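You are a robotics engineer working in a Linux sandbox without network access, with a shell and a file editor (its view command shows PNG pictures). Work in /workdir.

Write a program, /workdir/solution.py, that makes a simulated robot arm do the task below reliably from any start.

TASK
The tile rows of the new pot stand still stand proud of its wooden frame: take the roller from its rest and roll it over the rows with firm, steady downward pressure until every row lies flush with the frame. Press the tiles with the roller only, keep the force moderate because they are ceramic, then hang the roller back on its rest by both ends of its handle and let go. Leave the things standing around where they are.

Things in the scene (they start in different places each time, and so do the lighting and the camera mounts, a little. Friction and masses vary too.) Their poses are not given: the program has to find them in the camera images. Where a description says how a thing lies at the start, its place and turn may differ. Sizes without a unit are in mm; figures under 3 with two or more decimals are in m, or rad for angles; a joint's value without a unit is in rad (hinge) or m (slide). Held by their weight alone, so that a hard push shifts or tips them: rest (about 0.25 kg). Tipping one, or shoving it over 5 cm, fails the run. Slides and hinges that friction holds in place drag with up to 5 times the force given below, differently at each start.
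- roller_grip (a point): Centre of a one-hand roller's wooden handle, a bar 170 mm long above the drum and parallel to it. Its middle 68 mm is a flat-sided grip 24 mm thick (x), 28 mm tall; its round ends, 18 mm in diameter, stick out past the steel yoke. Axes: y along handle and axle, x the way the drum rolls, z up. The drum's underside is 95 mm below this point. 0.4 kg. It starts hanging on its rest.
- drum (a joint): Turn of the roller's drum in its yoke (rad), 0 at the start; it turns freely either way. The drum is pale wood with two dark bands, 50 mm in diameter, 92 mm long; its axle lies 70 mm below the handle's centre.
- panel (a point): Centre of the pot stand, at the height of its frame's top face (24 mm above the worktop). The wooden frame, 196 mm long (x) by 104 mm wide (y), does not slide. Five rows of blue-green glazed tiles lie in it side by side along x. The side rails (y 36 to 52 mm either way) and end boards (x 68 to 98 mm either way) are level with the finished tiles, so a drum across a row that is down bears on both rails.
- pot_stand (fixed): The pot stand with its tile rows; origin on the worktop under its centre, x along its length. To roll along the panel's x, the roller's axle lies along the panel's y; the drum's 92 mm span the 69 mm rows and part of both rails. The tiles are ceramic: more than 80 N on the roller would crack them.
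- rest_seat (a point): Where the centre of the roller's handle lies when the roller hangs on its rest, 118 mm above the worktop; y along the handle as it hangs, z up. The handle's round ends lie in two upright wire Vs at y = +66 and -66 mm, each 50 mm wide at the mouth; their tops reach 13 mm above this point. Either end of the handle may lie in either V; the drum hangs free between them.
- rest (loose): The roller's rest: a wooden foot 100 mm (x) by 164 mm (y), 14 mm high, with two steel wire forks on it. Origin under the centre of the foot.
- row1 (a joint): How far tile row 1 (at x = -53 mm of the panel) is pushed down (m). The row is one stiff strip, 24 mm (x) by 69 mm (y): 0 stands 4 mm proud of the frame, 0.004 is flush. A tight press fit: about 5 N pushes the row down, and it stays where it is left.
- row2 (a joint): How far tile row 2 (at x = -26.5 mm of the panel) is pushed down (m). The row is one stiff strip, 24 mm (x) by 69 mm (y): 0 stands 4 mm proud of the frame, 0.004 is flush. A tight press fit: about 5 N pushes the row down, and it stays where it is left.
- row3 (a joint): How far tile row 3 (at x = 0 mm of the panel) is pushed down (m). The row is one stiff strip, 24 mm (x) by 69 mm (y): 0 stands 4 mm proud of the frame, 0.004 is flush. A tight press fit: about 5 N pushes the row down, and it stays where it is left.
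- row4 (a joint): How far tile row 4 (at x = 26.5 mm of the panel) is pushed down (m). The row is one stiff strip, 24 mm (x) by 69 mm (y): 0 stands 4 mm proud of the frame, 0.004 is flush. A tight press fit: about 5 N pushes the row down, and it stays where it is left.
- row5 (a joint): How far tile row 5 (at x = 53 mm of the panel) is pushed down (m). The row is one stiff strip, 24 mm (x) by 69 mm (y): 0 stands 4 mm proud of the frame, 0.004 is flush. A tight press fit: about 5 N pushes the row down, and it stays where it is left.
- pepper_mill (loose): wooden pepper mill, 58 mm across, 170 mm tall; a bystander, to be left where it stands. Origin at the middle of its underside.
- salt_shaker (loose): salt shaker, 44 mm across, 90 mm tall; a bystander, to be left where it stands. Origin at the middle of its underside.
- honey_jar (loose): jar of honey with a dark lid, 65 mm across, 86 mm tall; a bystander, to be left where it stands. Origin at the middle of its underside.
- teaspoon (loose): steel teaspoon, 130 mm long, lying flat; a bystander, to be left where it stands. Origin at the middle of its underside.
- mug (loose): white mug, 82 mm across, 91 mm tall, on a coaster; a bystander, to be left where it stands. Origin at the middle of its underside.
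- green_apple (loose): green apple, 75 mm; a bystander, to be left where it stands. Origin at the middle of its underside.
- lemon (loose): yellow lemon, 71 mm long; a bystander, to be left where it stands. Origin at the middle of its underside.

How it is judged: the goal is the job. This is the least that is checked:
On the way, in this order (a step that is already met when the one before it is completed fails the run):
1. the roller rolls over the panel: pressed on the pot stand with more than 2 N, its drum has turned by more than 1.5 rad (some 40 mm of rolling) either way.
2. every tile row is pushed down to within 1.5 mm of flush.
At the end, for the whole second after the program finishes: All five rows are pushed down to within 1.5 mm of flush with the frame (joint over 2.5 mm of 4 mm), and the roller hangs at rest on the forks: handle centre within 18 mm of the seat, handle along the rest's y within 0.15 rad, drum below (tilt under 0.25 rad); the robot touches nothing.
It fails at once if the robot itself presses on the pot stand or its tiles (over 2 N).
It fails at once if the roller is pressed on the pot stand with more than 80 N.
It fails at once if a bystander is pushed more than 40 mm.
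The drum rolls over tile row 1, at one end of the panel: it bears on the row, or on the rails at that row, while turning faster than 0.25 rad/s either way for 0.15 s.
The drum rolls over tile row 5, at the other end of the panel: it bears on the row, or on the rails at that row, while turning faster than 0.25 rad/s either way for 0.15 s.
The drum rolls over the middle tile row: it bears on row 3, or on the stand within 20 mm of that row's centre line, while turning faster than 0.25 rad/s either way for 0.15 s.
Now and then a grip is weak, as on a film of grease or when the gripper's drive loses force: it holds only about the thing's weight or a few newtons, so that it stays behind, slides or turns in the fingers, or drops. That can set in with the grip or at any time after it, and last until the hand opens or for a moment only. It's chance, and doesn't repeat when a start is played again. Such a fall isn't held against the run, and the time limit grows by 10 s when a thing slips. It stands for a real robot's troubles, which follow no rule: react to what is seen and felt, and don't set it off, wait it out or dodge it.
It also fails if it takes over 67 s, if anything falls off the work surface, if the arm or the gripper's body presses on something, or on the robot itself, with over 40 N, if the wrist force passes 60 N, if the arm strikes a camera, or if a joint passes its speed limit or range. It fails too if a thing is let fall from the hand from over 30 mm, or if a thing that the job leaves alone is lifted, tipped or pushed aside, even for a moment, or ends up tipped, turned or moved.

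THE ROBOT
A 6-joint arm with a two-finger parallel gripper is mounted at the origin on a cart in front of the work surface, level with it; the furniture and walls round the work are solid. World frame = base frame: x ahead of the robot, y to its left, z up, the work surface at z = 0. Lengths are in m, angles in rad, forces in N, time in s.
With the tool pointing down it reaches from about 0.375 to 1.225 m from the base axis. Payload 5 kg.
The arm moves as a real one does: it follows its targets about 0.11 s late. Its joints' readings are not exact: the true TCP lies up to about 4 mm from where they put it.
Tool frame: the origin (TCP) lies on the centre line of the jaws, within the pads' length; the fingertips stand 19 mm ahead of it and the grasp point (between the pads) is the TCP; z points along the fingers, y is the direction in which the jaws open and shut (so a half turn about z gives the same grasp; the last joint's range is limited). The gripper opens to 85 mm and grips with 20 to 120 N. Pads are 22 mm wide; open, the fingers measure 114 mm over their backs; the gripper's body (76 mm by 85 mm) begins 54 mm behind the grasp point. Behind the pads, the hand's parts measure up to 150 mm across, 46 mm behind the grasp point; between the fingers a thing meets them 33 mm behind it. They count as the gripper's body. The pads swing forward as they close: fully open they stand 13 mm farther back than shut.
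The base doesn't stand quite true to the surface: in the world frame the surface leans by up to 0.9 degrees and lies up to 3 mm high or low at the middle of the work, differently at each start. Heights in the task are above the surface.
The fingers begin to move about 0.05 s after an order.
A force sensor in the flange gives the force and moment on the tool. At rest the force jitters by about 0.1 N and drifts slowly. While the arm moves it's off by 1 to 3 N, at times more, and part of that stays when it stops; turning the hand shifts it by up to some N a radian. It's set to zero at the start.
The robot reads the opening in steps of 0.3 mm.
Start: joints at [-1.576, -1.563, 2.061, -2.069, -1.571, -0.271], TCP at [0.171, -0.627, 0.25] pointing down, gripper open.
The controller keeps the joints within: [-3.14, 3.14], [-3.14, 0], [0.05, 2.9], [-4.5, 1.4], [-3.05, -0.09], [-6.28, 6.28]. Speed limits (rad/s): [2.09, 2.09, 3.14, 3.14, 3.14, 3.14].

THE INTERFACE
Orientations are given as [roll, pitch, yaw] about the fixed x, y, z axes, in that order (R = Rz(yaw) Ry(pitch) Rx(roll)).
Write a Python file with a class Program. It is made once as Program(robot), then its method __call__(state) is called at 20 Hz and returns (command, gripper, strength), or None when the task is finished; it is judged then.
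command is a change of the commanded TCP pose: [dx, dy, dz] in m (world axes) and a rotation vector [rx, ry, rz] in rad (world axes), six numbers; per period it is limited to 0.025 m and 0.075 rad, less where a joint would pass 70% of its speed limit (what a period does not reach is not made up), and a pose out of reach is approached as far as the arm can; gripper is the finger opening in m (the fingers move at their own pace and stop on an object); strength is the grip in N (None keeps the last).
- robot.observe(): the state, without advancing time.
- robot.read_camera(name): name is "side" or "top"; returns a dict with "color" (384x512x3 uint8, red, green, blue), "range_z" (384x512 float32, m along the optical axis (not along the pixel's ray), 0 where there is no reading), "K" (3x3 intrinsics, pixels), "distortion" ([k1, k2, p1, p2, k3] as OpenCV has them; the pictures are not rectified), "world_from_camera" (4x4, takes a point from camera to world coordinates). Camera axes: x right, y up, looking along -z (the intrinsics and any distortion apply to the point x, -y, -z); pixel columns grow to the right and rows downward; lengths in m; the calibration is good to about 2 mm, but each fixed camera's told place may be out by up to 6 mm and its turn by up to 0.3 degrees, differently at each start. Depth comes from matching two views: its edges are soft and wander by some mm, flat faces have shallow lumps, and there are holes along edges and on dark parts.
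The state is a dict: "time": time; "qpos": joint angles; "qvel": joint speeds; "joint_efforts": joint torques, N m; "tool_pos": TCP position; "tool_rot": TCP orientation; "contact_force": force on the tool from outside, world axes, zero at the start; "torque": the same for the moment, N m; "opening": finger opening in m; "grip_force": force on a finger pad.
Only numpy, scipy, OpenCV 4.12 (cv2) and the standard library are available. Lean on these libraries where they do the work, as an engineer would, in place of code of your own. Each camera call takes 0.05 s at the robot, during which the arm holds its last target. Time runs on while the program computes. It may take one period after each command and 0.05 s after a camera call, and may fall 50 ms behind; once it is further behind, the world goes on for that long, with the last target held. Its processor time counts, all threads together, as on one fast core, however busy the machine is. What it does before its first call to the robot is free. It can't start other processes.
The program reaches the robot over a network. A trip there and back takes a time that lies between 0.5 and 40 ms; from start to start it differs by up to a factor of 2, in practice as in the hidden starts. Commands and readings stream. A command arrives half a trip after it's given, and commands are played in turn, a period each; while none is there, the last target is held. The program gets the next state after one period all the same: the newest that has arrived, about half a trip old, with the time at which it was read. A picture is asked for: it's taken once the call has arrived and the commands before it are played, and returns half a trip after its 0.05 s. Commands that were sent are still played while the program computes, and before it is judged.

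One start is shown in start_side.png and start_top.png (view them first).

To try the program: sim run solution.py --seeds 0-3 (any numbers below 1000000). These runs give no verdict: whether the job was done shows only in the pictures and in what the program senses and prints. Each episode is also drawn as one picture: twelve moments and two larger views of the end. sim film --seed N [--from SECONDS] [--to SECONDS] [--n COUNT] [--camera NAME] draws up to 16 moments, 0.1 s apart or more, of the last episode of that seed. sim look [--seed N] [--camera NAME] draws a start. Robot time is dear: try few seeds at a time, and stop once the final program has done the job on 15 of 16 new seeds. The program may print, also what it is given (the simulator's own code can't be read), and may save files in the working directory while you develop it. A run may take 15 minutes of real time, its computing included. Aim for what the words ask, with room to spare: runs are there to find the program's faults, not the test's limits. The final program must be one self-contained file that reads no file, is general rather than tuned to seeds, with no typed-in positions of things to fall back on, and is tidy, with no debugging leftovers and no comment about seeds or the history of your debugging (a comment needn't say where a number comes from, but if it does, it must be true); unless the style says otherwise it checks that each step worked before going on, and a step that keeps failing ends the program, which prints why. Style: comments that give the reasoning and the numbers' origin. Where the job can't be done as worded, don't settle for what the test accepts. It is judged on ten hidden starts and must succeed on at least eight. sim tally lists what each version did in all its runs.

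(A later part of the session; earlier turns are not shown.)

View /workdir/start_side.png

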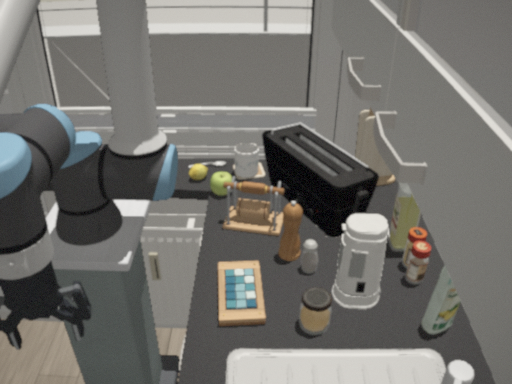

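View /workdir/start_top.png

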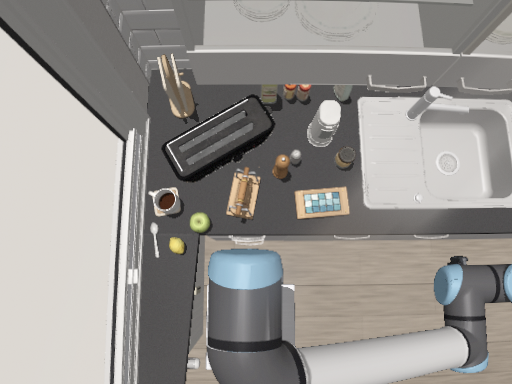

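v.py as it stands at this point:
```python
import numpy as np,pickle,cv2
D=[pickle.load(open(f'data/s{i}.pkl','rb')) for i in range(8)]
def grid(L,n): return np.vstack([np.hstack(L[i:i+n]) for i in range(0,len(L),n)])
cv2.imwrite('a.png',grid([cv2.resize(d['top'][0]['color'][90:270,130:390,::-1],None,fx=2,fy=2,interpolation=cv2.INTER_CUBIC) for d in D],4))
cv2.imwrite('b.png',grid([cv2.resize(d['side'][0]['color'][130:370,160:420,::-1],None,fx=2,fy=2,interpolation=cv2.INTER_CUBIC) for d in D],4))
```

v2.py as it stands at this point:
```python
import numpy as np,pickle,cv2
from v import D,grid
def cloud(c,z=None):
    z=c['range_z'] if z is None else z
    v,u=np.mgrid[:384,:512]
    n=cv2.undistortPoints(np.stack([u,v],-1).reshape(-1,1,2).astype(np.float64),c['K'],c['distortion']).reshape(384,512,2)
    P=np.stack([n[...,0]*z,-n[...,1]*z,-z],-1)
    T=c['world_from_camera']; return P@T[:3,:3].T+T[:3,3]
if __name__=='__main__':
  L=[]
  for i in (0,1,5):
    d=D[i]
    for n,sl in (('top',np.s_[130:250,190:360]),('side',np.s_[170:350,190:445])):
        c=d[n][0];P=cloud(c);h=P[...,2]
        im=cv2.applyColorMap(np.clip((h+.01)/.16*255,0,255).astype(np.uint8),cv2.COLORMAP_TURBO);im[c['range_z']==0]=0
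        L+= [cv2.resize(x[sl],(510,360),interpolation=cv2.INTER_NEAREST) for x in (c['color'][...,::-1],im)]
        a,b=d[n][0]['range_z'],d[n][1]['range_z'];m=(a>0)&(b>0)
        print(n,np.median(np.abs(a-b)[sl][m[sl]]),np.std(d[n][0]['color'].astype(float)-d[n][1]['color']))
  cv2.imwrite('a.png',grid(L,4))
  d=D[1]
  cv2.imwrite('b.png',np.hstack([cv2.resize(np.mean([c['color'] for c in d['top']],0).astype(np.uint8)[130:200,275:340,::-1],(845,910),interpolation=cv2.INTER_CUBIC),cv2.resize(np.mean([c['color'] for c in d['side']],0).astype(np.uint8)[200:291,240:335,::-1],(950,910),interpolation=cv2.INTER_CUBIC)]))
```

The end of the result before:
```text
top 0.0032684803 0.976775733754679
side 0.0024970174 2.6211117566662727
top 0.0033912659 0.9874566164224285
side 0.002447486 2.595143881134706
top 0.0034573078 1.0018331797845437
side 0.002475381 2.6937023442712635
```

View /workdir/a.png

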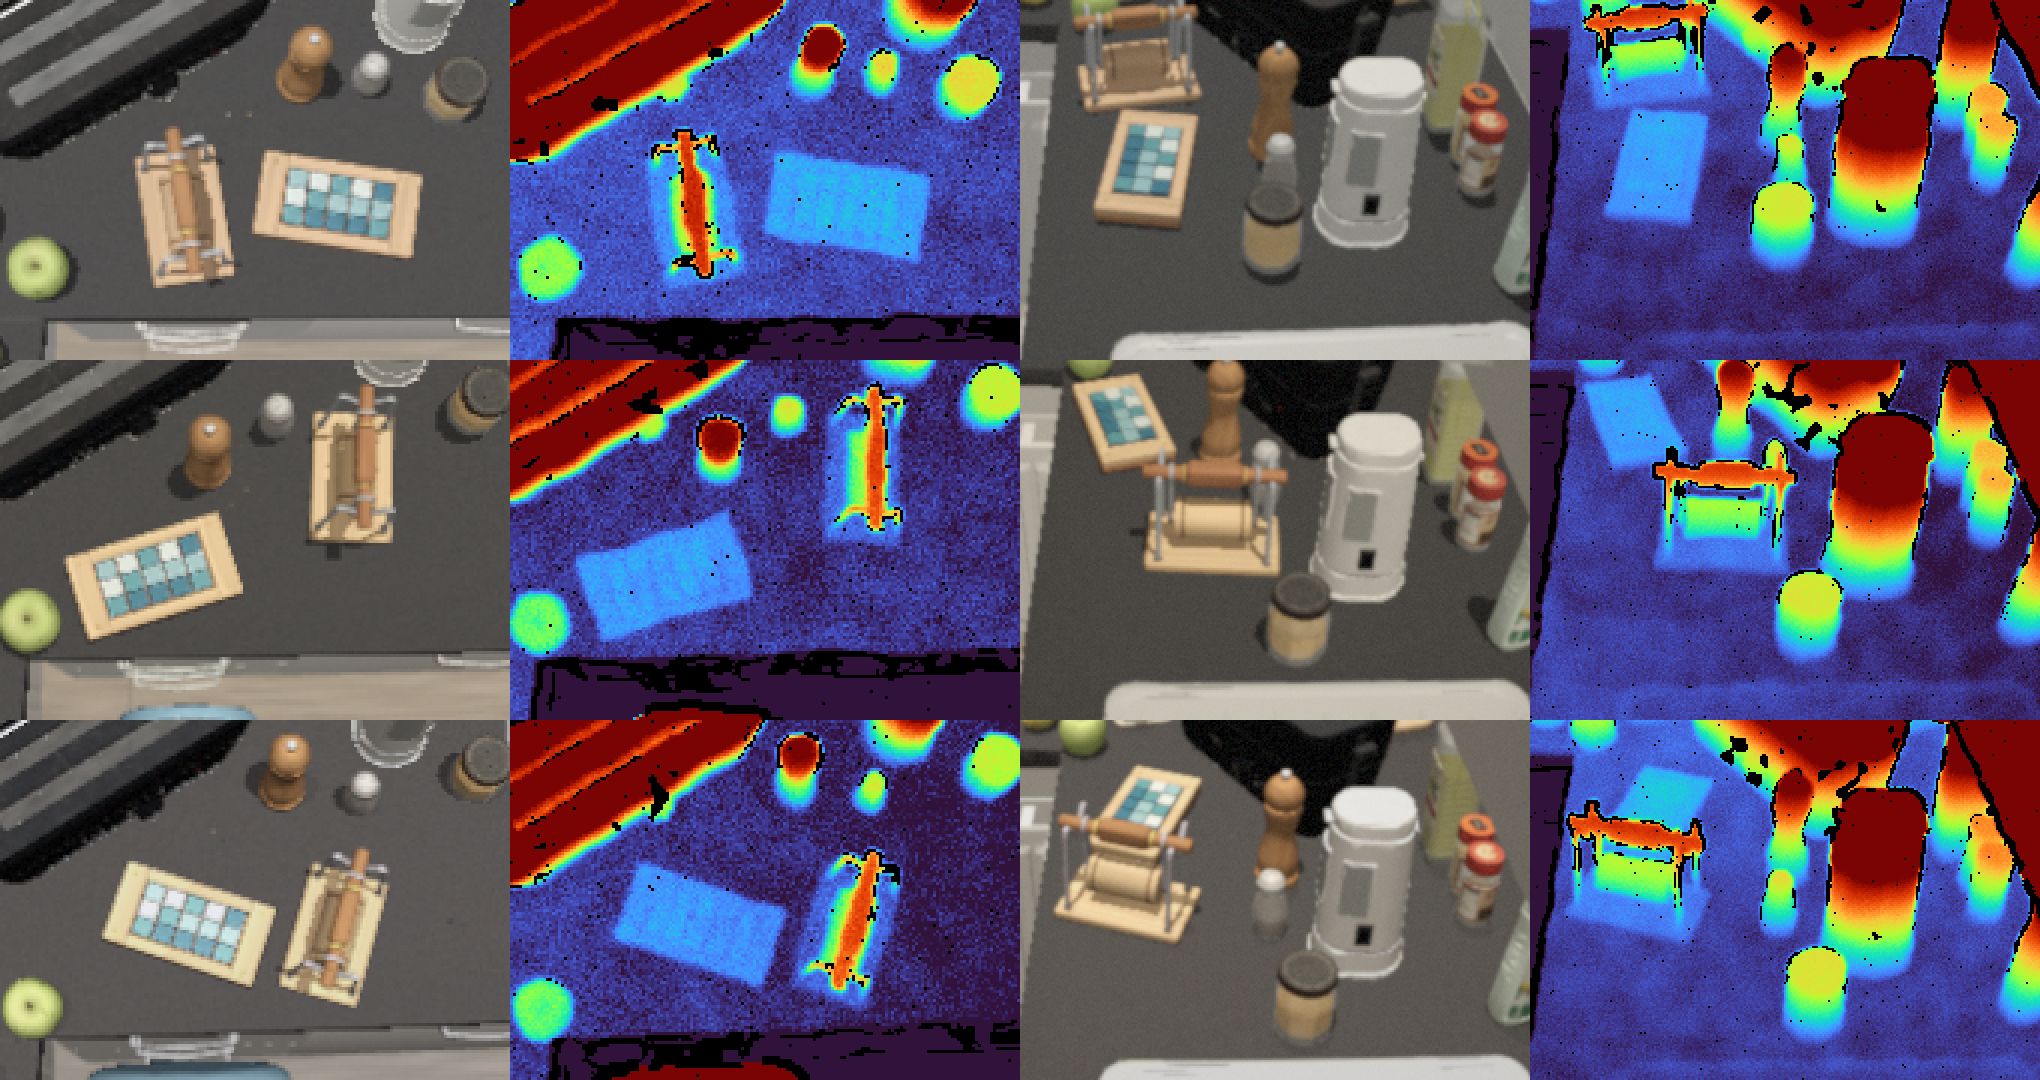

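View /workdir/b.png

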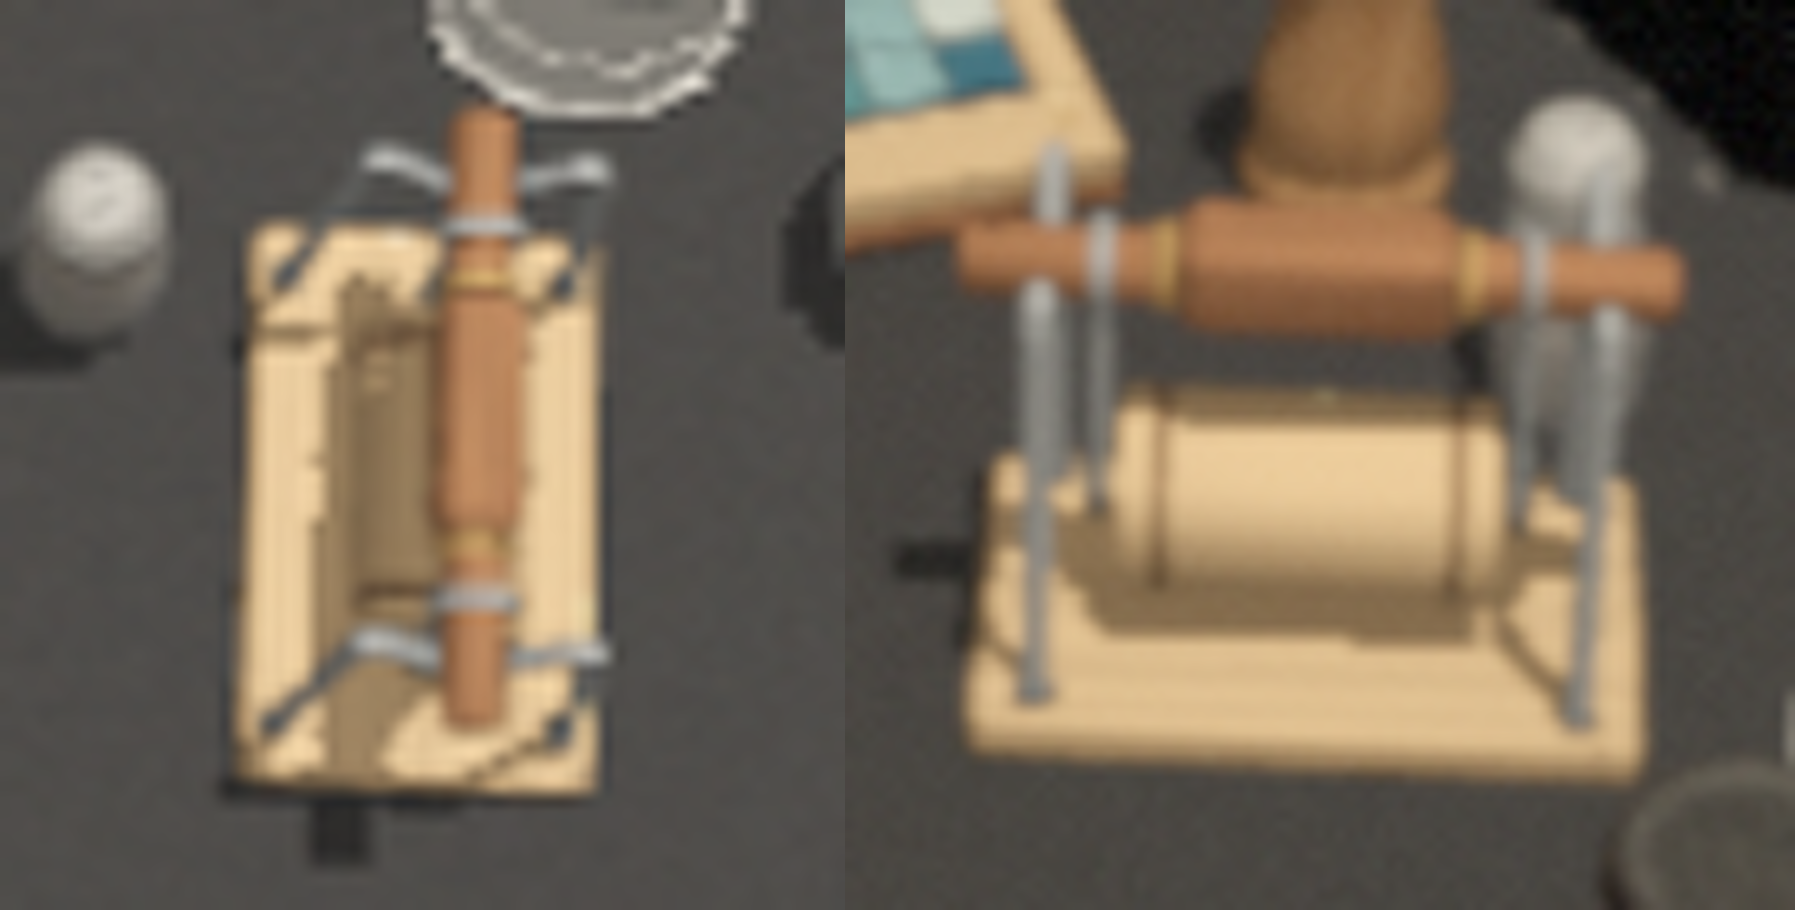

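```bash
cd /workdir; cat > v3.py <<'E'
import numpy as np,pickle,cv2
from v import D,grid
from v2 import cloud
L=[]
for i in (1,3):
    d=D[i]
    H=np.full((500,700),-1.)
    for n in ('top','side'):
        c=d[n][0];P=cloud(c)[c['range_z']>0]
        r=((1.1-P[:,0])/.002).astype(int);q=((0.6-P[:,1])/.002).astype(int);m=(r>=0)&(r<500)&(q>=0)&(q<700)
        np.maximum.at(H,(r[m],q[m]),P[m,2])
        m=(P[:,2]>0.33)&(P[:,0]>.5)&(abs(P[:,1])<.3); print(n,np.percentile(P[m,0],[0.1,1,10]),np.percentile(P[m,2],[0.1,1,10,50]))
    H=cv2.dilate(H,np.ones((2,2)))
    im=cv2.applyColorMap(np.clip((H+.02)/.62*255,0,255).astype(np.uint8),cv2.COLORMAP_TURBO)
    for x in np.arange(.2,1.1,.1): cv2.putText(im,'%.1f-'%x,(0,int((1.1-x)/.002)+4),0,.4,(255,255,255))
    for y in np.arange(-.7,.6,.1): cv2.putText(im,'|%.1f'%y,(int((.6-y)/.002),490),0,.4,(255,255,255))
    L.append(im)
cv2.imwrite('a.png',np.hstack(L))
L=[]
for n,sl in (('top',np.s_[120:250,190:372]),('side',np.s_[160:340,180:432])):
  for d in D:
    c=np.mean([c['color'] for c in d[n]],0)+1
    im=cv2.applyColorMap(np.clip((c[...,0]/c[...,1]-.9)/.8*255,0,255).astype(np.uint8),cv2.COLORMAP_TURBO)
    L.append(cv2.resize(im[sl],(504,360),interpolation=cv2.INTER_NEAREST))
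cv2.imwrite('b.png',grid(L,4))
E
python3 v3.py
```

View /workdir/a.png

View /workdir/b.png

```text
top [0.64294685 0.66873497 0.67130769] [0.33381836 0.48883874 0.57058315 0.68884489]
side [0.65422567 0.65950197 0.67498395] [0.33910648 0.40266643 0.54196258 0.57973172]
top [0.65112452 0.65726664 0.65905164] [0.3344324  0.36822677 0.57752122 0.71141559]
side [0.6359308  0.64262616 0.66005839] [0.34334948 0.49324491 0.54764165 0.58760964]
```

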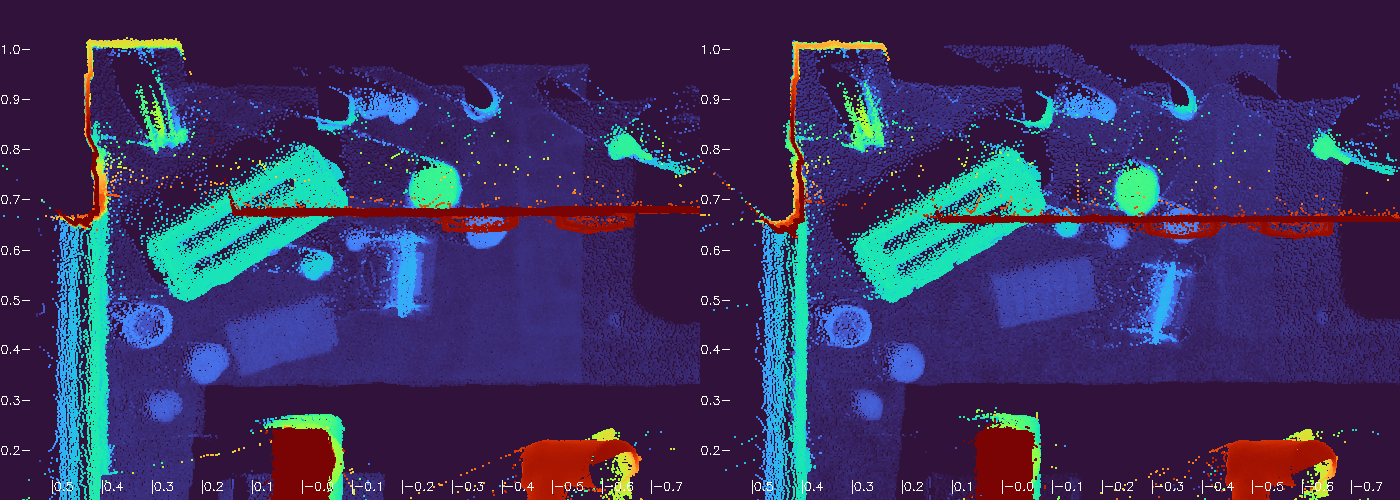

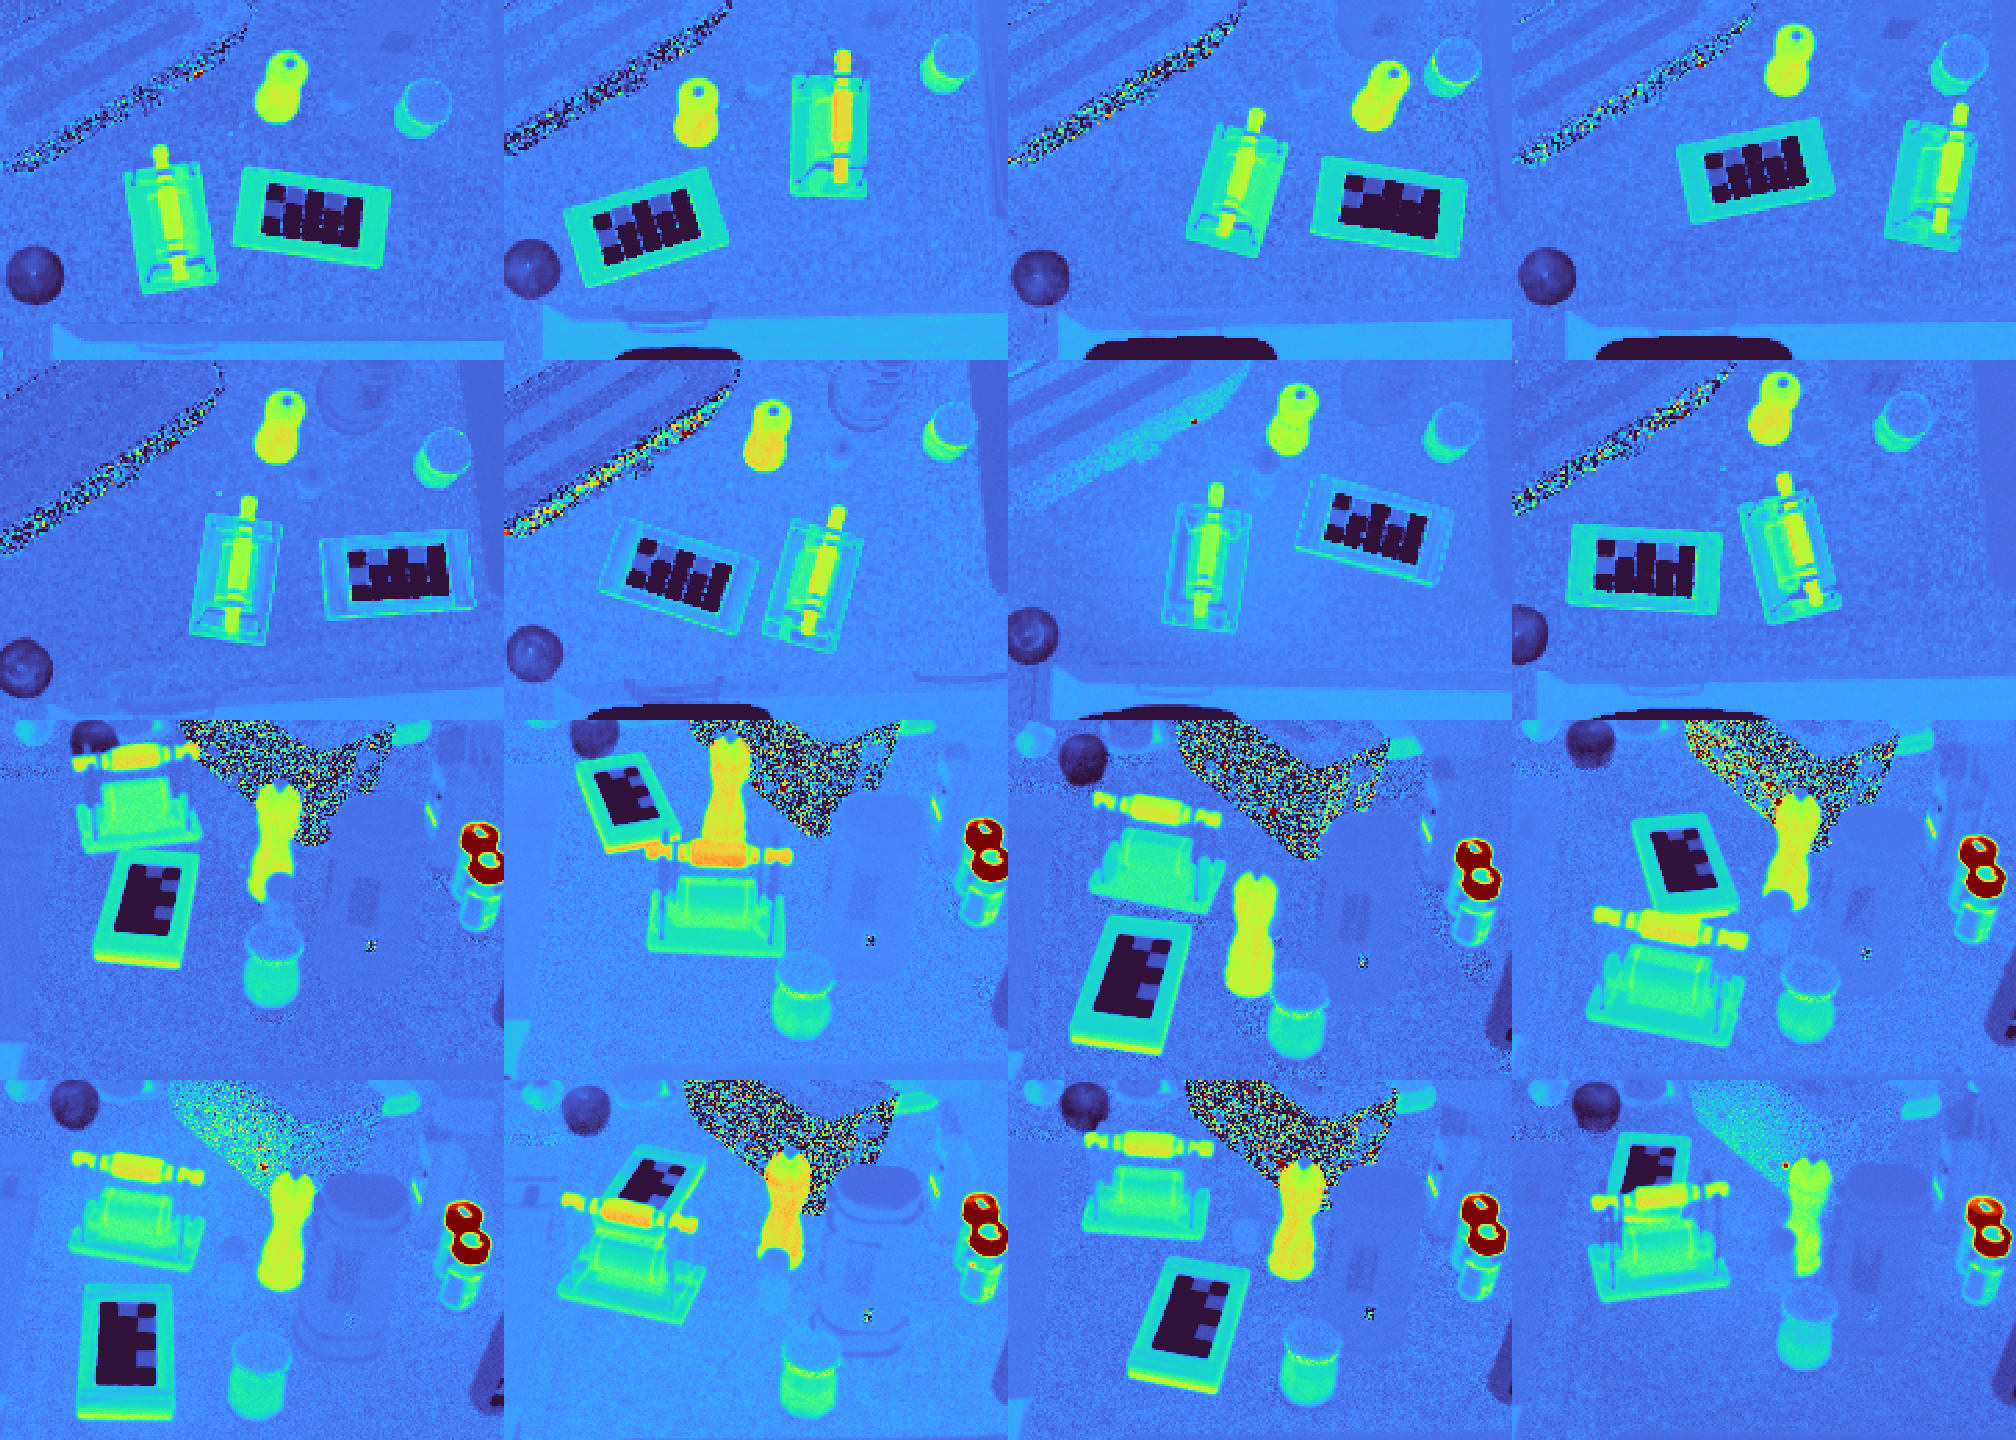

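```bash
cd /workdir; cat > p1.py <<'E'
"""Roll the tile rows of a pot stand flush with a hand roller, then hang the roller back."""
from collections import namedtuple

import cv2
import numpy as np
from scipy.spatial import cKDTree
from scipy.spatial.transform import Rotation

cv2.setNumThreads(1)

DT = 0.05
UP = np.array([0.0, 0.0, 1.0])

# Sizes from the task description (m).
HANDLE_LENGTH = 0.170
GRIP_THICKNESS = 0.024
DRUM_BELOW = 0.095          # drum's underside below the handle's centre
SEAT_HEIGHT = 0.118
FORK_HEIGHT = 0.131
FORK_Y = 0.066
FRAME_HEIGHT = 0.024
WINDOW = (0.136, 0.072)     # opening of the frame in which the tiles lie

# A place on the worktop: a point, and the heading of the roller's handle there.
Place = namedtuple("Place", "pos yaw")


class Failure(Exception):
    """A step failed for good; the program ends and prints why."""


def heading(yaw):
    return np.array([np.cos(yaw), np.sin(yaw), 0.0])


def across(yaw):
    return heading(yaw + np.pi / 2)


def bar_yaw(direction):
    """Heading of an undirected bar, within a quarter turn of straight ahead."""
    return (np.arctan2(direction[1], direction[0]) + np.pi / 2) % np.pi - np.pi / 2


# ---------------------------------------------------------------- perception

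class View:
    """Several frames of one camera, averaged and turned into world points."""

    _rays = {}

    def __init__(self, robot, name, frames):
        shots = [robot.read_camera(name) for _ in range(frames)]
        self.K, self.distortion = shots[0]["K"], np.asarray(shots[0]["distortion"], float)
        pose = shots[0]["world_from_camera"]
        self.origin, self.axes = pose[:3, 3], pose[:3, :3] * [1, -1, -1]
        self.color = np.mean([s["color"] for s in shots], axis=0, dtype=np.float32) + 1
        depths = np.array([s["range_z"] for s in shots])
        seen = (depths > 0).sum(axis=0)
        self.depth = depths.sum(axis=0) / np.maximum(seen, 1).astype(np.float32)
        self.valid = seen > frames / 2
        if name not in self._rays:
            pixels = np.indices(seen.shape, float)[::-1].reshape(2, -1).T
            flat = cv2.undistortPoints(pixels[:, None].copy(), self.K, self.distortion)
            self._rays[name] = cv2.convertPointsToHomogeneous(flat).reshape(*seen.shape, 3)
        self.rays = self._rays[name] @ self.axes.T
        self.points = self.origin + self.rays * self.depth[..., None]

        # The worktop is grey, so it gives the colour of the light.
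        self.worktop = self.valid & (np.abs(self.points[..., 2]) < 0.02)
        grey = np.median(self.color[self.worktop], axis=0)
        brightness = self.color.sum(axis=2) / grey.sum()
        self.worktop &= np.abs(brightness - 1) < 0.3
        self.color *= grey.mean() / grey
        redness = self.color[..., 0] / self.color[..., 1]
        # Red over green is about 1.4 on the handle, 1.2 on pale wood and under 0.9 on tiles.
        self.handle_colored = (redness > 1.29) & (redness < 1.75) & (self.color[..., 0] > 50)
        self.tile_colored = (redness < 0.88) & (self.color[..., 2] > 1.15 * self.color[..., 0])

    def fit_worktop(self, centre=None):
        """Fit z = a x + b y + c to the worktop, within 0.3 m of `centre` if one is given."""
        points = self.points[self.worktop][::3]
        if centre is not None:
            points = points[np.linalg.norm(points[:, :2] - centre[:2], axis=1) < 0.3]
        design = np.c_[points[:, :2], np.ones(len(points))]
        keep = np.ones(len(points), bool)
        for limit in (0.010, 0.006, 0.005, 0.005):
            self.plane = np.linalg.lstsq(design[keep], points[keep, 2], rcond=None)[0]
            keep = np.abs(design @ self.plane - points[:, 2]) < limit
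        self.height = self.points[..., 2] - self.floor(self.points)

    def floor(self, points):
        return points[..., :2] @ self.plane[:2] + self.plane[2]

    def on_worktop(self, point, height):
        return np.array([point[0], point[1], self.floor(point) + height])

    def sample(self, points):
        """The colours seen at a grid of world points."""
        local = (points.reshape(-1, 3) - self.origin) @ self.axes
        pixels = cv2.projectPoints(local, np.zeros(3), np.zeros(3), self.K, self.distortion)[0]
        grid = pixels.reshape(*points.shape[:2], 2).astype(np.float32)
        return cv2.remap(self.color, grid, None, cv2.INTER_LINEAR)

    def obstacles(self):
        """Points on things that stand on the worktop, without the smear at depth edges."""
        kernel = np.ones((3, 3), np.uint8)
        depth = np.where(self.valid, self.depth, 0).astype(np.float32)
        smooth = cv2.morphologyEx(depth, cv2.MORPH_GRADIENT, kernel) < 0.03
        return self.points[self.valid & smooth & (self.height > 0.035) & (self.height < 0.3)]


def find_panel(view):
    """The panel's centre and the handle's heading for rolling it, from the frame's window."""
    tiles = view.tile_colored & view.valid & (np.abs(view.height - FRAME_HEIGHT) < 0.015)
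    joined = cv2.dilate(tiles.astype(np.uint8), np.ones((5, 5), np.uint8))
    count, labels, stats, _ = cv2.connectedComponentsWithStats(joined)
    if count < 2:
        raise Failure("no tiles in view")
    guess = view.points[tiles & (labels == 1 + np.argmax(stats[1:, cv2.CC_STAT_AREA]))].mean(axis=0)

    # Redraw the frame's top face at 1 mm a pixel. Wood is redder than blue, and no tile is.
    half = 110
    grid = np.zeros((2 * half + 1, 2 * half + 1, 3))
    grid[..., :2] = guess[:2] + (np.indices(grid.shape[:2])[::-1].transpose(1, 2, 0) - half) / 1000
    grid[..., 2] = view.floor(grid) + FRAME_HEIGHT
    color = view.sample(grid)
    window = (color[..., 0] < 1.12 * color[..., 2]).astype(np.uint8)
    window = cv2.morphologyEx(window, cv2.MORPH_CLOSE, np.ones((7, 7), np.uint8))
    labels = cv2.connectedComponents(window)[1]
    corners = cv2.boxPoints(cv2.minAreaRect(cv2.findNonZero(
        (labels == labels[half, half]).astype(np.uint8)))) / 1000
    short, long = sorted((corners[1] - corners[0], corners[2] - corners[1]), key=np.linalg.norm)
    size = np.linalg.norm([long, short], axis=1)
    if np.abs(size - WINDOW).max() > 0.012:
        raise Failure(f"the tiles seen measure {size.round(3)} m, which is not the panel")
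    centre = guess[:2] + corners.mean(axis=0) - half / 1000
    return Place(view.on_worktop(centre, FRAME_HEIGHT), bar_yaw(short))


def find_handle(points):
    """Centre and direction of the best handle-sized, roughly level bar among `points`, or None.

    A bar scores by how many centimetres of its length are occupied, so that the pepper mill,
    which has the handle's colour but is only 58 mm across, cannot win.
    """
    if len(points) < 20:
        return None
    rng = np.random.default_rng(0)
    a, b = points[rng.integers(len(points), size=(2, 4000))]
    span = np.linalg.norm(b - a, axis=1)
    usable = (span > 0.13) & (span < 0.18) & (np.abs(b - a)[:, 2] < 0.6 * span)
    best, best_score = None, 11
    for start, end in zip(a[usable][:150], b[usable][:150]):
        axis = (end - start) / np.linalg.norm(end - start)
        offset = points - (start + end) / 2
        along = offset @ axis
        near = (np.abs(along) < 0.1) & ((offset ** 2).sum(axis=1) - along ** 2 < 0.014 ** 2)
        score = len(np.unique(np.floor(along[near] / 0.01))) + near.sum() / 100
        if score > best_score:
            best, best_score = points[near], score
    if best is None:
        return None
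    line = cv2.fitLine(best.astype(np.float32), cv2.DIST_L2, 0, 1e-4, 1e-4).ravel().astype(float)
    along = (best - line[3:]) @ line[:3]
    return line[3:] + line[:3] * (along.min() + along.max()) / 2, line[:3]


def fit_handle(view, centre, axis, normal, width=0.02):
    """Refine the handle's centre and direction within a plane known to hold it, or None.

    Cutting the pixels' rays with that plane is sharper than the depth, which here only
    rejects the background. `width` is how far from the guessed axis to look.
    """
    mask = view.handle_colored
    rays = view.rays[mask]
    depth = ((centre - view.origin) @ normal) / (rays @ normal)
    side = np.cross(normal, axis)
    flat = (view.origin + rays * depth[:, None] - centre) @ np.c_[axis, side]
    keep = (np.abs(flat) < [0.115, width]).all(axis=1)
    keep &= ~view.valid[mask] | (np.abs(view.depth[mask] - depth) < 0.04)
    flat = flat[keep].astype(np.float32)
    if len(flat) < 30:
        return None
    near = flat
    for _ in range(3):
        line = cv2.fitLine(near, cv2.DIST_L2, 0, 1e-4, 1e-4).ravel().astype(float)
        direction, middle = line[:2] * np.sign(line[0]), line[2:]
        near = flat[np.abs((flat - middle) @ [-direction[1], direction[0]]) < 0.019]
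        if len(near) < 30:
            return None
    along = np.sort((near - middle) @ direction)
    low, high = along[2], along[-3]
    if abs(high - low - HANDLE_LENGTH) > 0.016:
        return None
    middle = middle + direction * (low + high) / 2
    return centre + middle @ [axis, side], direction @ [axis, side]
E
cat > t1.py <<'E'
from p1 import *
import pickle,time,glob
class R:
    def __init__(s,d): s.d=d;s.i=0
    def read_camera(s,n): s.i+=1; return s.d[n][s.i%len(s.d[n])]
np.set_printoptions(precision=4,suppress=True,linewidth=200)
for i in range(8):
    r=R(pickle.load(open(f'data/s{i}.pkl','rb')));t=time.time()
    top=View(r,'top',3);side=View(r,'side',3)
    top.fit_worktop();p=find_panel(top)
    c,a=find_handle(top.points[top.handle_colored&top.valid&(abs(top.height-.125)<.025)])
    for v in (top,side): v.fit_worktop((c+p.pos)/2)
    p=find_panel(top)
    h=c[2]-top.floor(c)
    c,a=fit_handle(top,top.on_worktop(c,.118),heading(bar_yaw(a)),UP);y=bar_yaw(a)
    cs,as_=find_handle(side.points[side.handle_colored&side.valid&(abs(side.height-.125)<.025)])
    f=fit_handle(side,c,heading(y),across(y),.04)
    try: ps=find_panel(side); ps=(ps.pos-p.pos,round(ps.yaw-p.yaw,3))
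    except Failure as e: ps=e
    print(i,'panel',p.pos,round(p.yaw,3),'h',c,round(y,3),round(h,3),top.plane,side.plane,round(time.time()-t,2))
    print('    side',cs-c,round(bar_yaw(as_)-y,3),f and (f[0]-c,f[1][2].round(3)),ps)
E
python3 t1.py
```

```text
0 panel [ 0.4744 -0.166   0.0257] -0.165 h [0.4615 0.0214 0.1211] 0.153 0.126 [0.001  0.0079 0.0025] [-0.0037  0.0139  0.0026] 3.21
    side [-0.003  -0.0016  0.002 ] 0.02 (array([-0.0043, -0.0007,  0.0015]), np.float64(0.026)) (array([-0.0053,  0.0058, -0.003 ]), np.float32(0.003))
1 panel [0.4273 0.0437 0.022 ] 0.286 h [ 0.5484 -0.205   0.1139] -0.068 0.122 [-0.0106  0.0032  0.0024] [-0.0103  0.      0.0036] 0.84
    side [ 0.0069 -0.0173  0.0061] -0.003 (array([ 0.0076, -0.0005, -0.006 ]), np.float64(-0.025)) (array([ 0.0073, -0.0103,  0.0011]), np.float32(0.0))
Traceback (most recent call last):
  File "/workdir/t1.py", line 15, in <module>
    c,a=fit_handle(top,top.on_worktop(c,.118),heading(bar_yaw(a)),UP);y=bar_yaw(a)
    ^^^
TypeError: cannot unpack non-iterable NoneType object
```

```bash
cd /workdir; cat > t2.py <<'E'
from p1 import *
import pickle,time,glob
from v import grid
class R:
    def __init__(s,d): s.d=d;s.i=0
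    def read_camera(s,n): s.i+=1; return s.d[n][s.i%len(s.d[n])]
L=[]
for i in range(8):
    r=R(pickle.load(open(f'data/s{i}.pkl','rb')));t=time.time()
    top=View(r,'top',3);t1=time.time();top.fit_worktop();t2=time.time()
    c,a=find_handle(top.points[top.handle_colored&top.valid&(abs(top.height-.125)<.025)]);print(t1-t,t2-t1,time.time()-t2,c,a)
    m=top.handle_colored;im=top.color[...,::-1].clip(0,255).astype(np.uint8);o=im.copy()
    o[m]=(0,0,255);o[m&(abs(top.height-.118)<.04)]=(0,255,0);o[m&~top.valid]=(255,0,0)
    v,u=np.unravel_index(np.argmin(np.linalg.norm(top.points-c,axis=2)),m.shape)
    L+=[cv2.resize(x[v-35:v+35,u-18:u+18],None,fx=7,fy=7,interpolation=0) for x in (im,o)]
cv2.imwrite('a.png',grid(L,8))
E
OMP_NUM_THREADS=1 python3 t2.py
```

View /workdir/a.png

```text
0.4819910526275635 0.012954235076904297 0.017925739288330078 [0.46105078 0.02118675 0.12932907] [ 0.98990321  0.14150697 -0.00821322]
0.27304983139038086 0.009741067886352539 0.0150299072265625 [ 0.55057712 -0.20493294  0.11829282] [ 0.99756539 -0.06096714 -0.03385733]
0.1363525390625 0.00862264633178711 0.011292219161987305 [ 0.49268028 -0.07621835  0.12728751] [ 0.94740373 -0.31983963 -0.01134764]
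0.02946186065673828 0.006726264953613281 0.0061473846435546875 [ 0.49596474 -0.32656692  0.12206807] [ 0.97725695 -0.20820573  0.04023883]
0.13658976554870605 0.009899616241455078 0.013863801956176758 [ 0.4690985  -0.08138693  0.1164601 ] [ 0.98236799 -0.18111593 -0.04637024]
0.14167547225952148 0.009166479110717773 0.01380014419555664 [ 0.44995979 -0.17748913  0.11157873] [ 0.95082766 -0.29693827 -0.08805907]
Traceback (most recent call last):
  File "/workdir/t2.py", line 11, in <module>
    c,a=find_handle(top.points[top.handle_colored&top.valid&(abs(top.height-.125)<.025)]);print(t1-t,t2-t1,time.time()-t2,c,a)
    ^^^
TypeError: cannot unpack non-iterable NoneType object
```

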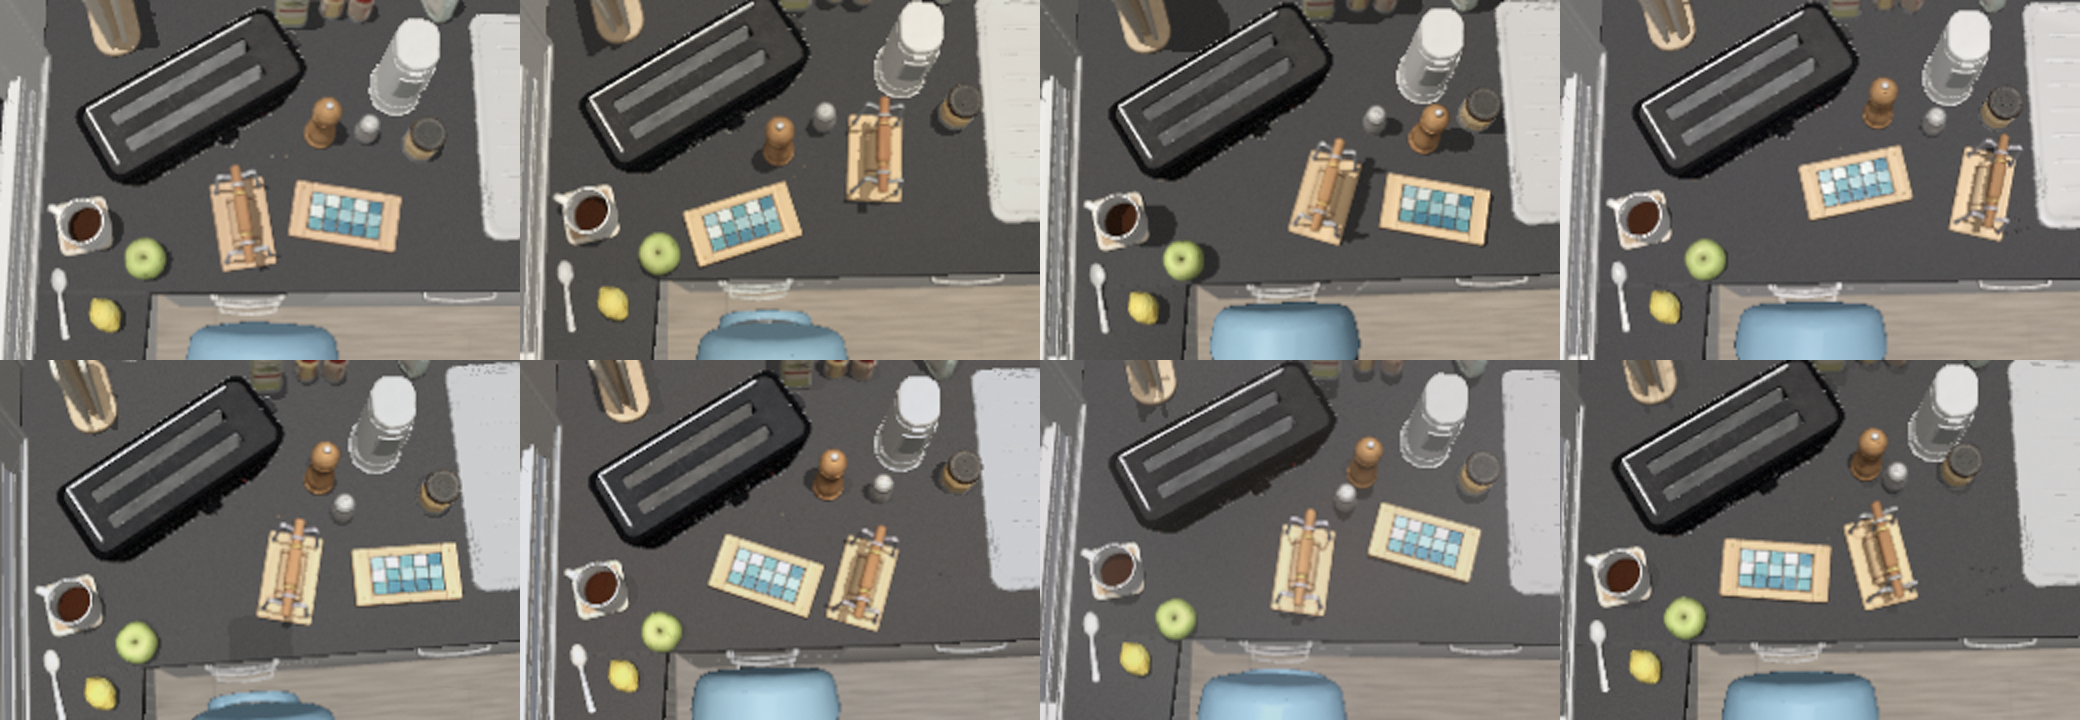

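```bash
cd /workdir; cat > t2.py <<'E'
from p1 import *
import pickle,time,glob
from v import grid
class R:
    def __init__(s,d): s.d=d;s.i=0
    def read_camera(s,n): s.i+=1; return s.d[n][s.i%len(s.d[n])]
np.set_printoptions(precision=2,suppress=True,linewidth=200)
for i in range(8):
    r=R(pickle.load(open(f'data/s{i}.pkl','rb')))
    c=None
    for n in ('top','side'):
        v=View(r,n,3);v.fit_worktop();C=v.color;red=C[...,0]/C[...,1]
        if c is None: c,a=find_handle(v.points[(red>1.2)&(C[...,0]>50)&v.valid&(abs(v.height-.125)<.025)])
        near=(np.linalg.norm(v.points[...,:2]-c[:2],axis=2)<.09)&v.valid&(C[...,0]>1.25*C[...,2])&(C[...,0]>50)
        h=near&(abs(v.height-.125)<.018);w=near&(v.height<.08)
        q=(C[...,0]-C[...,1])/(C[...,0]-C[...,2]+1e-3)
        print(i,n,'red',np.percentile(red[h],[10,25,50,90]),np.percentile(red[w],[10,50,90,99]),'hue',np.percentile(q[h],[10,25,50,90]),np.percentile(q[w],[10,50,90,99]))
E
OMP_NUM_THREADS=1 python3 t2.py
```

```text
0 top red [1.21 1.29 1.3  1.32] [1.14 1.15 1.2  1.23] hue [0.47 0.52 0.53 0.54] [0.45 0.47 0.5  0.53]
0 side red [1.21 1.29 1.32 1.36] [1.15 1.19 1.21 1.24] hue [0.47 0.53 0.55 0.58] [0.46 0.49 0.51 0.55]
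1 top red [1.26 1.33 1.34 1.37] [1.11 1.13 1.17 1.22] hue [0.5  0.55 0.55 0.57] [0.36 0.39 0.43 0.48]
1 side red [1.26 1.33 1.35 1.4 ] [1.11 1.13 1.17 1.19] hue [0.53 0.56 0.57 0.59] [0.36 0.39 0.43 0.47]
2 top red [1.21 1.26 1.28 1.31] [1.12 1.14 1.18 1.21] hue [0.44 0.48 0.49 0.52] [0.37 0.4  0.44 0.47]
2 side red [1.22 1.28 1.3  1.35] [1.13 1.17 1.18 1.21] hue [0.47 0.51 0.52 0.55] [0.4  0.43 0.45 0.49]
3 top red [1.22 1.28 1.29 1.31] [1.1  1.12 1.16 1.19] hue [0.46 0.5  0.5  0.52] [0.36 0.38 0.43 0.47]
3 side red [1.24 1.3  1.31 1.35] [1.12 1.15 1.18 1.21] hue [0.49 0.52 0.53 0.57] [0.4  0.43 0.46 0.51]
4 top red [1.19 1.27 1.27 1.3 ] [1.05 1.09 1.16 1.21] hue [0.46 0.5  0.51 0.53] [0.22 0.33 0.45 0.52]
4 side red [1.21 1.27 1.28 1.32] [1.09 1.15 1.18 1.2 ] hue [0.46 0.52 0.53 0.57] [0.35 0.43 0.47 0.51]
5 top red [1.16 1.25 1.28 1.31] [1.03 1.08 1.15 1.2 ] hue [0.39 0.48 0.49 0.52] [0.15 0.29 0.41 0.47]
5 side red [1.19 1.26 1.29 1.36] [1.07 1.11 1.16 1.2 ] hue [0.45 0.5  0.52 0.56] [0.3  0.37 0.43 0.48]
6 top red [1.17 1.23 1.24 1.25] [1.04 1.08 1.15 1.19] hue [0.43 0.46 0.47 0.49] [0.19 0.3  0.44 0.48]
6 side red [1.21 1.26 1.28 1.34] [1.13 1.16 1.19 1.22] hue [0.44 0.48 0.5  0.53] [0.4  0.43 0.46 0.51]
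7 top red [1.22 1.3  1.31 1.35] [1.06 1.11 1.19 1.22] hue [0.46 0.51 0.52 0.54] [0.24 0.36 0.44 0.48]
7 side red [1.19 1.26 1.3  1.34] [1.1  1.16 1.2  1.26] hue [0.45 0.52 0.53 0.56] [0.37 0.43 0.47 0.52]
```

```bash
cd /workdir; python3 - <<'E'
s=open('p1.py').read()
s=s.replace("about 1.4 on the handle, 1.2 on pale wood and under 0.9 on tiles","1.24 to 1.35 on the handle, about 1.15 on pale wood, under 0.9 on tiles").replace("redness > 1.29","redness > 1.18")
s=s.replace("keep &= ~view.valid[mask] | (np.abs(view.depth[mask] - depth) < 0.04)","keep &= ~view.valid[mask] | (np.abs(view.depth[mask] - depth) < 0.035)")
s=s.replace("    if abs(high - low","    print('      len',round(high-low,4),len(near))\n    if abs(high - low")
open('p1.py','w').write(s)
E
OMP_NUM_THREADS=1 python3 t1.py
```

```text
      len 0.1687 294
      len 0.1702 438
0 panel [ 0.4744 -0.166   0.0257] -0.165 h [0.4605 0.0205 0.1211] 0.158 0.126 [0.001  0.0079 0.0025] [-0.0037  0.0139  0.0026] 1.42
    side [-0.003   0.0001  0.0012] -0.001 (array([-0.0045, -0.0007,  0.002 ]), np.float64(0.013)) (array([-0.0053,  0.0058, -0.003 ]), np.float32(0.003))
      len 0.1675 259
      len 0.1717 630
1 panel [0.4273 0.0437 0.022 ] 0.286 h [ 0.55   -0.2055  0.1139] -0.065 0.123 [-0.0106  0.0032  0.0024] [-0.0103  0.0001  0.0036] 0.4
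    side [ 0.0051 -0.0161  0.0065] -0.008 (array([ 0.006 , -0.0004, -0.0061]), np.float64(-0.017)) (array([ 0.0073, -0.0103,  0.0011]), np.float32(0.0))
      len 0.1643 251
      len 0.1716 475
2 panel [ 0.4628 -0.2745  0.0246] -0.21 h [ 0.493  -0.0712  0.1211] -0.304 0.124 [0.0033 0.0119 0.0024] [ 0.0129  0.0158 -0.0043] 0.19
    side [-0.0058 -0.0003  0.0014] -0.033 (array([-0.0017,  0.0005, -0.0002]), np.float64(-0.0)) (array([-0.0011,  0.0036, -0.0032]), np.float32(0.005))
      len 0.1674 268
      len 0.1696 660
3 panel [ 0.517  -0.0881  0.0228] 0.197 h [ 0.4953 -0.3288  0.1166] -0.242 0.124 [ 0.0124 -0.0004 -0.0076] [ 0.0146  0.001  -0.0151] 0.18
    side [-0.0023  0.0001 -0.0023] -0.006 (array([ 0.0009, -0.0002, -0.0021]), np.float64(0.018)) (array([ 0.0035,  0.0066, -0.0063]), np.float32(-0.002))
      len 0.1658 258
      len 0.1704 494
4 panel [ 0.4613 -0.2993  0.024 ] 0.0 h [ 0.4688 -0.0843  0.1174] -0.235 0.123 [-0.0118 -0.0021  0.0048] [-0.0122  0.0018  0.0097] 0.19
    side [ 0.0045 -0.011   0.009 ] -0.015 (array([ 0.0063, -0.0015,  0.0028]), np.float64(-0.001)) (array([ 0.0048, -0.0044,  0.0035]), np.float32(0.0))
      len 0.1639 238
      len 0.1735 509
5 panel [0.4677 0.0025 0.0205] -0.359 h [ 0.4493 -0.1812  0.1119] -0.326 0.126 [-0.0018  0.0145 -0.0027] [-0.0021  0.017   0.0057] 0.31
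    side [-0.0058 -0.0073  0.0123] 0.019 (array([-0.0036,  0.0012,  0.0057]), np.float64(0.01)) the tiles seen measure [0.113 0.072] m, which is not the panel
      len 0.1665 228
      len 0.1721 471
6 panel [ 0.5207 -0.2648  0.0328] -0.259 h [ 0.4673 -0.0375  0.1274] -0.114 0.122 [-0.0079  0.0007  0.0131] [-0.0041  0.0045  0.0042] 0.27
    side [ 0.0015  0.0021 -0.0033] -0.015 (array([ 0.005 , -0.0006, -0.0009]), np.float64(-0.019)) (array([ 0.0047,  0.0078, -0.0079]), np.float32(0.004))
      len 0.1658 262
      len 0.1687 501
7 panel [0.4634 0.0363 0.0213] -0.081 h [ 0.4794 -0.1577  0.113 ] 0.219 0.126 [ 0.0104  0.0125 -0.008 ] [ 0.0109  0.0144 -0.004 ] 0.24
    side [-0.0033 -0.0025  0.0076] 0.012 (array([-0.0055, -0.0012,  0.0058]), np.float64(0.018)) the tiles seen measure [0.163 0.071] m, which is not the panel
```

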